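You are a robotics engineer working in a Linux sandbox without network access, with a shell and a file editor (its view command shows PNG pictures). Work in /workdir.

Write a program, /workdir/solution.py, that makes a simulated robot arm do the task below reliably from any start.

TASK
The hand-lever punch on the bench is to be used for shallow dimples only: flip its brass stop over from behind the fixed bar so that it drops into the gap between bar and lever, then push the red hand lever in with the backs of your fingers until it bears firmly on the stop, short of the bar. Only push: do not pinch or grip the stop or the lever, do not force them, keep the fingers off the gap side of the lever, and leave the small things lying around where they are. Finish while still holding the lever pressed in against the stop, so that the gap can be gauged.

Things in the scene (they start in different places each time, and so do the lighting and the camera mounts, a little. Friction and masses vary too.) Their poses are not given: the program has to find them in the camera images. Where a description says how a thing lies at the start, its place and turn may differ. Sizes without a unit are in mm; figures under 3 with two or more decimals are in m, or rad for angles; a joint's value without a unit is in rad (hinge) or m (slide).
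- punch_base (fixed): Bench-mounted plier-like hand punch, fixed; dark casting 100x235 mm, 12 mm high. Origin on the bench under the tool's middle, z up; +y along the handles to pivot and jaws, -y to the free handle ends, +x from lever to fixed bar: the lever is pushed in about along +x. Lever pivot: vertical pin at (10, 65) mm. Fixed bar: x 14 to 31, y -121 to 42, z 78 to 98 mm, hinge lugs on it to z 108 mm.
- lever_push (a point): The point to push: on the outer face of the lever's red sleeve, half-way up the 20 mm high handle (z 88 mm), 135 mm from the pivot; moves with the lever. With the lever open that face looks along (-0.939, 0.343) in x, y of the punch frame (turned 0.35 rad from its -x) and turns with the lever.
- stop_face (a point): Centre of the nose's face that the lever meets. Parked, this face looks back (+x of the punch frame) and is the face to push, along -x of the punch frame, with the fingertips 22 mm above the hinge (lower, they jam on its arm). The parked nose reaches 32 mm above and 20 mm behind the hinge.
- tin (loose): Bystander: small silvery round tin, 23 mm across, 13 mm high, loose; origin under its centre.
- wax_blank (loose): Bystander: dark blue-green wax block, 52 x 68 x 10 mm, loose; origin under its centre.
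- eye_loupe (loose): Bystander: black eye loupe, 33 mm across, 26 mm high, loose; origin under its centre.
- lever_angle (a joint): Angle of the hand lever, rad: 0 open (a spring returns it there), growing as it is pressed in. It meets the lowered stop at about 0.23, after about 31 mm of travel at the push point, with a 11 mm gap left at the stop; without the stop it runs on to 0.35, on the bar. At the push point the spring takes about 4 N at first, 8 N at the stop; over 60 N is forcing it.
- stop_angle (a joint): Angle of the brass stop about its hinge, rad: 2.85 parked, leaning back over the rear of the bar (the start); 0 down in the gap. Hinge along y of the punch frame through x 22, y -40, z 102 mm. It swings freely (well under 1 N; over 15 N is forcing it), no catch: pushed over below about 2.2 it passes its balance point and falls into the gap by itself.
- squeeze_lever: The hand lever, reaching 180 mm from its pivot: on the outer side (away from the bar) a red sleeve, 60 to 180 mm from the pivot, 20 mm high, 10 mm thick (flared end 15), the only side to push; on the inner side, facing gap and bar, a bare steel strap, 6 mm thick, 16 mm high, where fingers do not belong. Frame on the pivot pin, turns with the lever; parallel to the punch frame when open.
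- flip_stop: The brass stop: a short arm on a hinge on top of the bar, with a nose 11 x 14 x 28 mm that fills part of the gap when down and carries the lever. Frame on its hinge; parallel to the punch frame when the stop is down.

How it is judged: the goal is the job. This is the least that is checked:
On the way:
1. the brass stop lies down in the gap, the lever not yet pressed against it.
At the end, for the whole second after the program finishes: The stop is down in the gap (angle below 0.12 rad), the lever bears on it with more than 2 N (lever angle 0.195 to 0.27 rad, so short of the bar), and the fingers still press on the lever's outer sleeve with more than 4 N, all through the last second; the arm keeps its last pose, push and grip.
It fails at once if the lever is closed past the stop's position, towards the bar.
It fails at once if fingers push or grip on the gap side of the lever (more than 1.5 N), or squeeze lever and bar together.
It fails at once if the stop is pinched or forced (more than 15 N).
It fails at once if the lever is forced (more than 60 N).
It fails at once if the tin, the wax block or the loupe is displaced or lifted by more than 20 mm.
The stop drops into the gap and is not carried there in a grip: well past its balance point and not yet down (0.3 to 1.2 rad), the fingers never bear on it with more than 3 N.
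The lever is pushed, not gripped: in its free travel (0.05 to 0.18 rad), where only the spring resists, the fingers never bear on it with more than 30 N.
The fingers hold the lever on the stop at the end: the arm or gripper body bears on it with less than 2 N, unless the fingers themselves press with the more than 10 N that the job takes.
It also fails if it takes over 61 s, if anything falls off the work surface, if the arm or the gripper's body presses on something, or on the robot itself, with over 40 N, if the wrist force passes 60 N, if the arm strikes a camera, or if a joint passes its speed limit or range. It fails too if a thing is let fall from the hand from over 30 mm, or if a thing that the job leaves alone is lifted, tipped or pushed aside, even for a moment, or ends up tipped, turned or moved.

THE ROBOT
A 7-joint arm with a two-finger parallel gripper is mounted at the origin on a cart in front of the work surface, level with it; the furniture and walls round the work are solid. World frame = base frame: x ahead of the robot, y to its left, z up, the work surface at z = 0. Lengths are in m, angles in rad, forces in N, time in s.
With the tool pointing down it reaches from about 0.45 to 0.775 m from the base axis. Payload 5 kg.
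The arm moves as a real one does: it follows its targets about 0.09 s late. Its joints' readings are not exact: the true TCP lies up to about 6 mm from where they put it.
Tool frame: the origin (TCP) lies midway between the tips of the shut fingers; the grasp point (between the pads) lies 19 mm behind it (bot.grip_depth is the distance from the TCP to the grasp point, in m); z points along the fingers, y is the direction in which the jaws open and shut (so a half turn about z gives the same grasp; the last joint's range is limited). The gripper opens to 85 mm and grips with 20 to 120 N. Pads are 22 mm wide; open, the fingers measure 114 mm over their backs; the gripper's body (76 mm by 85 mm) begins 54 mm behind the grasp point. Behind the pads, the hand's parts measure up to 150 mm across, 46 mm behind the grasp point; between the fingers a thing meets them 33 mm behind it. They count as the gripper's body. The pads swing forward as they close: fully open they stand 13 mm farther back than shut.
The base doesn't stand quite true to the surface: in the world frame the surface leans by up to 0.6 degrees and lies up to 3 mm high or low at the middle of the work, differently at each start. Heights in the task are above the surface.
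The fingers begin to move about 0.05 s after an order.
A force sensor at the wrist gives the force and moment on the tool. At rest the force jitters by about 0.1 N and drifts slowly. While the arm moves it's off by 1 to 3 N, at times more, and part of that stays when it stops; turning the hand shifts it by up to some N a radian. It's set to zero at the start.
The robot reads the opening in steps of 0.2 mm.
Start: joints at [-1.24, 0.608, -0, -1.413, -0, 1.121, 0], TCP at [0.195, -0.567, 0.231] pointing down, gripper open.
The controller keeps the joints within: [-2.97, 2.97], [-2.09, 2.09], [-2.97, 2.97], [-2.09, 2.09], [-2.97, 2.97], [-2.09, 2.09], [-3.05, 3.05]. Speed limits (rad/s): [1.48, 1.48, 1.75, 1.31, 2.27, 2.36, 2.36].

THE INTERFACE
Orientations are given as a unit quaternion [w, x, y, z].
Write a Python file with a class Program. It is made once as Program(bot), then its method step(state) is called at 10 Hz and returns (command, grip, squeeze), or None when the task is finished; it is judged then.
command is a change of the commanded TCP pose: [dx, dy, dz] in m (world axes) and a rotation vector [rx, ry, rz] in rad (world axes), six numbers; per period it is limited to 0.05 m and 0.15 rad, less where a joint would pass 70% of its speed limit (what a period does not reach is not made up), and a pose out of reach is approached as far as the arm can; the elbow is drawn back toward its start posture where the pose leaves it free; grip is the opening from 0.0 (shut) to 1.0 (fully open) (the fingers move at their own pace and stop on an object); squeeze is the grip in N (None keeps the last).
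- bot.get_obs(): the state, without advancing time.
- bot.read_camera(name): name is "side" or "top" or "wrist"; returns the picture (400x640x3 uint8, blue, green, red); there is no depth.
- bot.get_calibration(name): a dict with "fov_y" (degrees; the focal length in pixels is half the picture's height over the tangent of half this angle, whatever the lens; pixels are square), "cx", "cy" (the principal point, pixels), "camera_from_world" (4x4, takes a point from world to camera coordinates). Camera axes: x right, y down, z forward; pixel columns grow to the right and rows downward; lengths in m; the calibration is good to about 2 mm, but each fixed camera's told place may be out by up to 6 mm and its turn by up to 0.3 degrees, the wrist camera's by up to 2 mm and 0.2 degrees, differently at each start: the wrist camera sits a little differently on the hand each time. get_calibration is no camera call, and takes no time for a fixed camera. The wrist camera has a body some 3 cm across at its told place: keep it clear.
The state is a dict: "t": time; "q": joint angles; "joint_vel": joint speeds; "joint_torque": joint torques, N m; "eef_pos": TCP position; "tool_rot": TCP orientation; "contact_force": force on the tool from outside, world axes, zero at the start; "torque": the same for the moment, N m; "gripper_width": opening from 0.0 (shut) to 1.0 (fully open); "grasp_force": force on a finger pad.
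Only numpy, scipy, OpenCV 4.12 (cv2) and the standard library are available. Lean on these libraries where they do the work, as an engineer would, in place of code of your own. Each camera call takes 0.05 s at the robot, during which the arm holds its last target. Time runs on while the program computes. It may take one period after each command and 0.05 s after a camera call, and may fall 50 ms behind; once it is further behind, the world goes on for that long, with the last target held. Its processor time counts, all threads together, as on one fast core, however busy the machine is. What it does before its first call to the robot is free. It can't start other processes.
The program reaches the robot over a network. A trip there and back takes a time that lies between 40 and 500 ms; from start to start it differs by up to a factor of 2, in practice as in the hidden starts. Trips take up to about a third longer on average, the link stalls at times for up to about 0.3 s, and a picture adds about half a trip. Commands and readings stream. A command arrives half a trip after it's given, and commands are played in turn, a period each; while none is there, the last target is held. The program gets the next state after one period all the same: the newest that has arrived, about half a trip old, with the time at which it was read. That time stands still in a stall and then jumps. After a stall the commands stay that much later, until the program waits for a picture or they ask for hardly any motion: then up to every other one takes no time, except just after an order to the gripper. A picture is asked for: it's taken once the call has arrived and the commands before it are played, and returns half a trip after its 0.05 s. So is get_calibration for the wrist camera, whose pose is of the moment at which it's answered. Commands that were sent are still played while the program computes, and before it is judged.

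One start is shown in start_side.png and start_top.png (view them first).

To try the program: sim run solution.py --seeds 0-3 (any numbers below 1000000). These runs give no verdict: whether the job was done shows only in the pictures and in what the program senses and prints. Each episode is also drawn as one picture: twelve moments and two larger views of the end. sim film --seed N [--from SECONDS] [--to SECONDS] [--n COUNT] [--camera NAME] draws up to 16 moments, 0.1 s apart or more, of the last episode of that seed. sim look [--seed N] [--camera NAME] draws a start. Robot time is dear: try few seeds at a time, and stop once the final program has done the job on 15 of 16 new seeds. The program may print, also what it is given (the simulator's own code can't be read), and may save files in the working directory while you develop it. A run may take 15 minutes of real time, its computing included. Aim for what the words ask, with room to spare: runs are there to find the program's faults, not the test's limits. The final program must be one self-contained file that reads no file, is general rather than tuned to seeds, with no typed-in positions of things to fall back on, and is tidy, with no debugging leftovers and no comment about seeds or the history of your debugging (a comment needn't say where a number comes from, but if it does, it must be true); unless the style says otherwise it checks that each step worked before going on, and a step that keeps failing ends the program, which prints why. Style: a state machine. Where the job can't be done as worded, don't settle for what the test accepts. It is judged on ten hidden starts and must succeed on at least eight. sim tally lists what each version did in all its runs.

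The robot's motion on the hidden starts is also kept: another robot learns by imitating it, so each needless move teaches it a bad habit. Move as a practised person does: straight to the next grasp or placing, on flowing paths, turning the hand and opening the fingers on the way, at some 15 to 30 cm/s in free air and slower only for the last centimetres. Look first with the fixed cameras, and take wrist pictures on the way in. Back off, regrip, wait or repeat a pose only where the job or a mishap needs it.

View /workdir/start_side.png

View /workdir/start_top.png

```bash
cd /workdir; ls -la; sim --help; sim run --help; sim look --help; sim film --help; nproc; python3 -V
```

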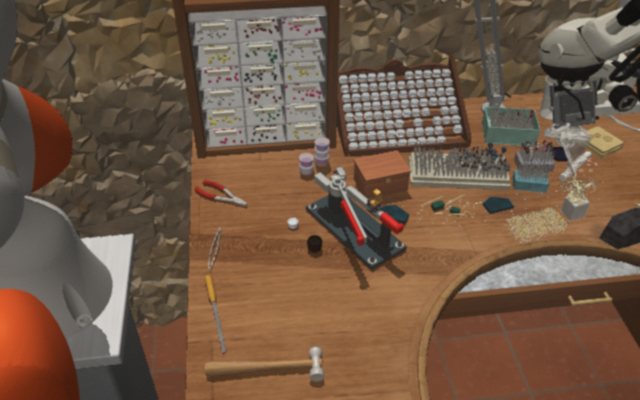

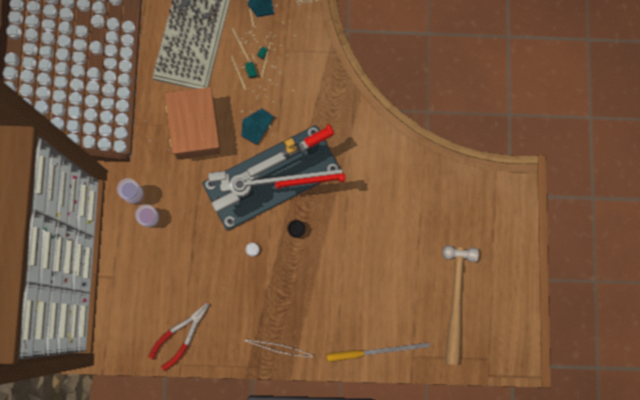

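```text
total 696
drwxr-xr-x  3 agent agent   4096 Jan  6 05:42 .
drwxr-xr-x 23 root  root    4096 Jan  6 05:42 ..
drwxr-xr-x  2 agent agent   4096 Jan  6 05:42 pics
-rw-r--r--  1 agent agent 359144 Jan  1  1970 start_side.png
-rw-r--r--  1 agent agent 339936 Jan  1  1970 start_top.png
usage: sim [-h] {run,look,film,tally} ...

positional arguments:
  {run,look,film,tally}

options:
  -h, --help            show this help message and exit
usage: sim run [-h] [--seeds SEEDS] [--film] program

positional arguments:
  program

options:
  -h, --help     show this help message and exit
  --seeds SEEDS
  --film
usage: sim look [-h] [--seed SEED] [--camera CAMERA]

options:
  -h, --help       show this help message and exit
  --seed SEED
  --camera CAMERA
usage: sim film [-h] [--seed SEED] [--from START] [--to STOP] [--n N]
                [--camera CAMERA]

options:
  -h, --help       show this help message and exit
  --seed SEED
  --from START
  --to STOP
  --n N
  --camera CAMERA
4
Python 3.13.15
```

```bash
cd /workdir; for s in 1 2 3 4 5 6; do sim look --seed $s --camera top; done; sim look --seed 1; ls pics; sim tally
```

```bash
cd /workdir; python3 -c "
import cv2
a=cv2.imread('start_top.png')[100:260,180:400];b=cv2.imread('start_side.png')[140:300,260:480]
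cv2.imwrite('z.png',cv2.resize(cv2.hconcat([a,b]),None,fx=4,fy=4,interpolation=cv2.INTER_CUBIC))"
```

View /workdir/z.png

```text
picture: /workdir/pics/look_1.png
picture: /workdir/pics/look_2.png
picture: /workdir/pics/look_3.png
picture: /workdir/pics/look_4.png
picture: /workdir/pics/look_5.png
picture: /workdir/pics/look_6.png
picture: /workdir/pics/look_7.png
look_1.png
look_2.png
look_3.png
look_4.png
look_5.png
look_6.png
look_7.png
no runs yet
```

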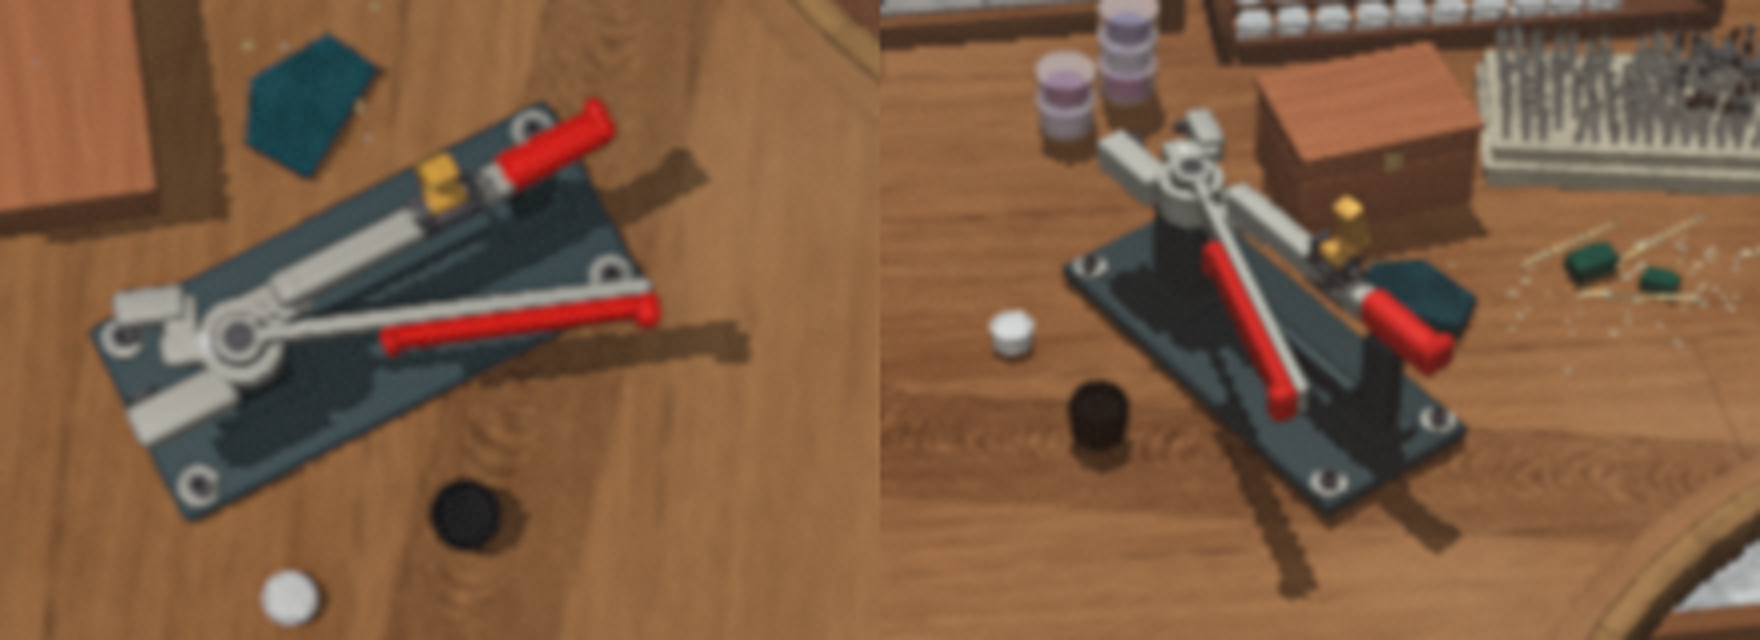

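```bash
cd /workdir; python3 -c "
import cv2
ims=[cv2.imread(f'pics/look_{i}.png') for i in range(1,8)];print([i.shape for i in ims])
cv2.imwrite('z.png',cv2.vconcat([cv2.hconcat(ims[:3]),cv2.hconcat(ims[3:6])]))"
mkdir -p dev; cat > dev/probe.py <<'E'
import numpy as np, cv2, pickle, time
class Program:
    def __init__(s,bot):
        s.bot=bot
    def step(s,st):
        b=s.bot
        d={'st':st}
        for n in ('top','side','wrist'):
            d[n]=(b.read_camera(n),b.get_calibration(n))
            print(n,d[n][1], b.get_obs()['t'])
        print(st,b.grip_depth)
        pickle.dump(d,open('/workdir/dev/probe_%d.pkl'%int(time.time()*1000),'wb'))
        return None
E
sim run dev/probe.py --seeds 0; ls dev
```

View /workdir/z.png

```text
[(400, 640, 3), (400, 640, 3), (400, 640, 3), (400, 640, 3), (400, 640, 3), (400, 640, 3), (400, 640, 3)]
seed 0: ran (2.45 s)
  peaks (forces smoothed over 0.04 s; joint_speed as a share of its limit): {'wrist_N': 0.03, 'joint_speed': 0.0}
  printed:
    top {'fov_y': 28.74643299666227, 'cx': 309.03669433580546, 'cy': 199.57106727512516, 'camera_from_world': array([[ 0.00261531, -0.99999092, -0.00336432,  0.07238834],
           [-0.98734896, -0.00204883, -0.15854912,  0.58233845],
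           [ 0.15854079,  0.00373641, -0.98734536,  1.32331281],
           [ 0.        ,  0.        ,  0.        ,  1.        ]])} 0.225
    side {'fov_y': 34.68865367633379, 'cx': 326.9929518599476, 'cy': 209.19854188702666, 'camera_from_world': array([[ 0.98675081, -0.16109455, -0.01927148, -0.53649055],
           [-0.12259222, -0.66251349, -0.73894995,  0.1747232 ],
           [ 0.10627319,  0.73152199, -0.67348466,  1.28189584],
           [ 0.        ,  0.        ,  0.        ,  1.        ]])} 0.5667
    wrist {'fov_y': 63.35433046121884, 'cx': 317.1945664877724, 'cy': 203.5922852627291, 'camera_from_world': array([[-9.45630063e-01, -3.25244086e-01,  2.61809668e-04,
             1.63814739e-02],
           [-3.13748140e-01,  9.12417737e-01,  2.62785040e-01,
             5.45414617e-01],
           [-8.57081600e-02,  2.48415292e-01, -9.64854369e-01,
             5.36398724e-01],
           [ 0.00000000e+00,  0.00000000e+00,  0.00000000e+00,
             1.00000000e+00]])} 1.0667
    {'t': 0.0, 'q': array([-1.24000134e+00,  6.07799332e-01,  2.82330579e-06, -1.41319907e+00,
           -7.98707180e-08,  1.12059613e+00,  2.79899393e-06]), 'joint_vel': array([-0.00326545, -0.00138931, -0.00293617, -0.00088778,  0.00193291,
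            0.00458991,  0.00048714]), 'joint_torque': array([-9.23207279e-02, -5.83293912e+01, -5.40363985e-01,  2.39241052e+01,
           -6.48451212e-01, -1.09992302e-02,  6.35181330e-03]), 'eef_pos': array([ 0.19487502, -0.56746001,  0.23132183]), 'tool_rot': array([-1.17340536e-06,  8.13877938e-01, -5.81035887e-01, -3.18097014e-07]), 'contact_force': array([0., 0., 0.]), 'torque': array([-0.00446669, -0.00288922, -0.00671861]), 'grasp_force': 0.0, 'gripper_width': 1.0009953161592504} 0.0187
1 run
probe.py
probe_1799214204784.pkl
```

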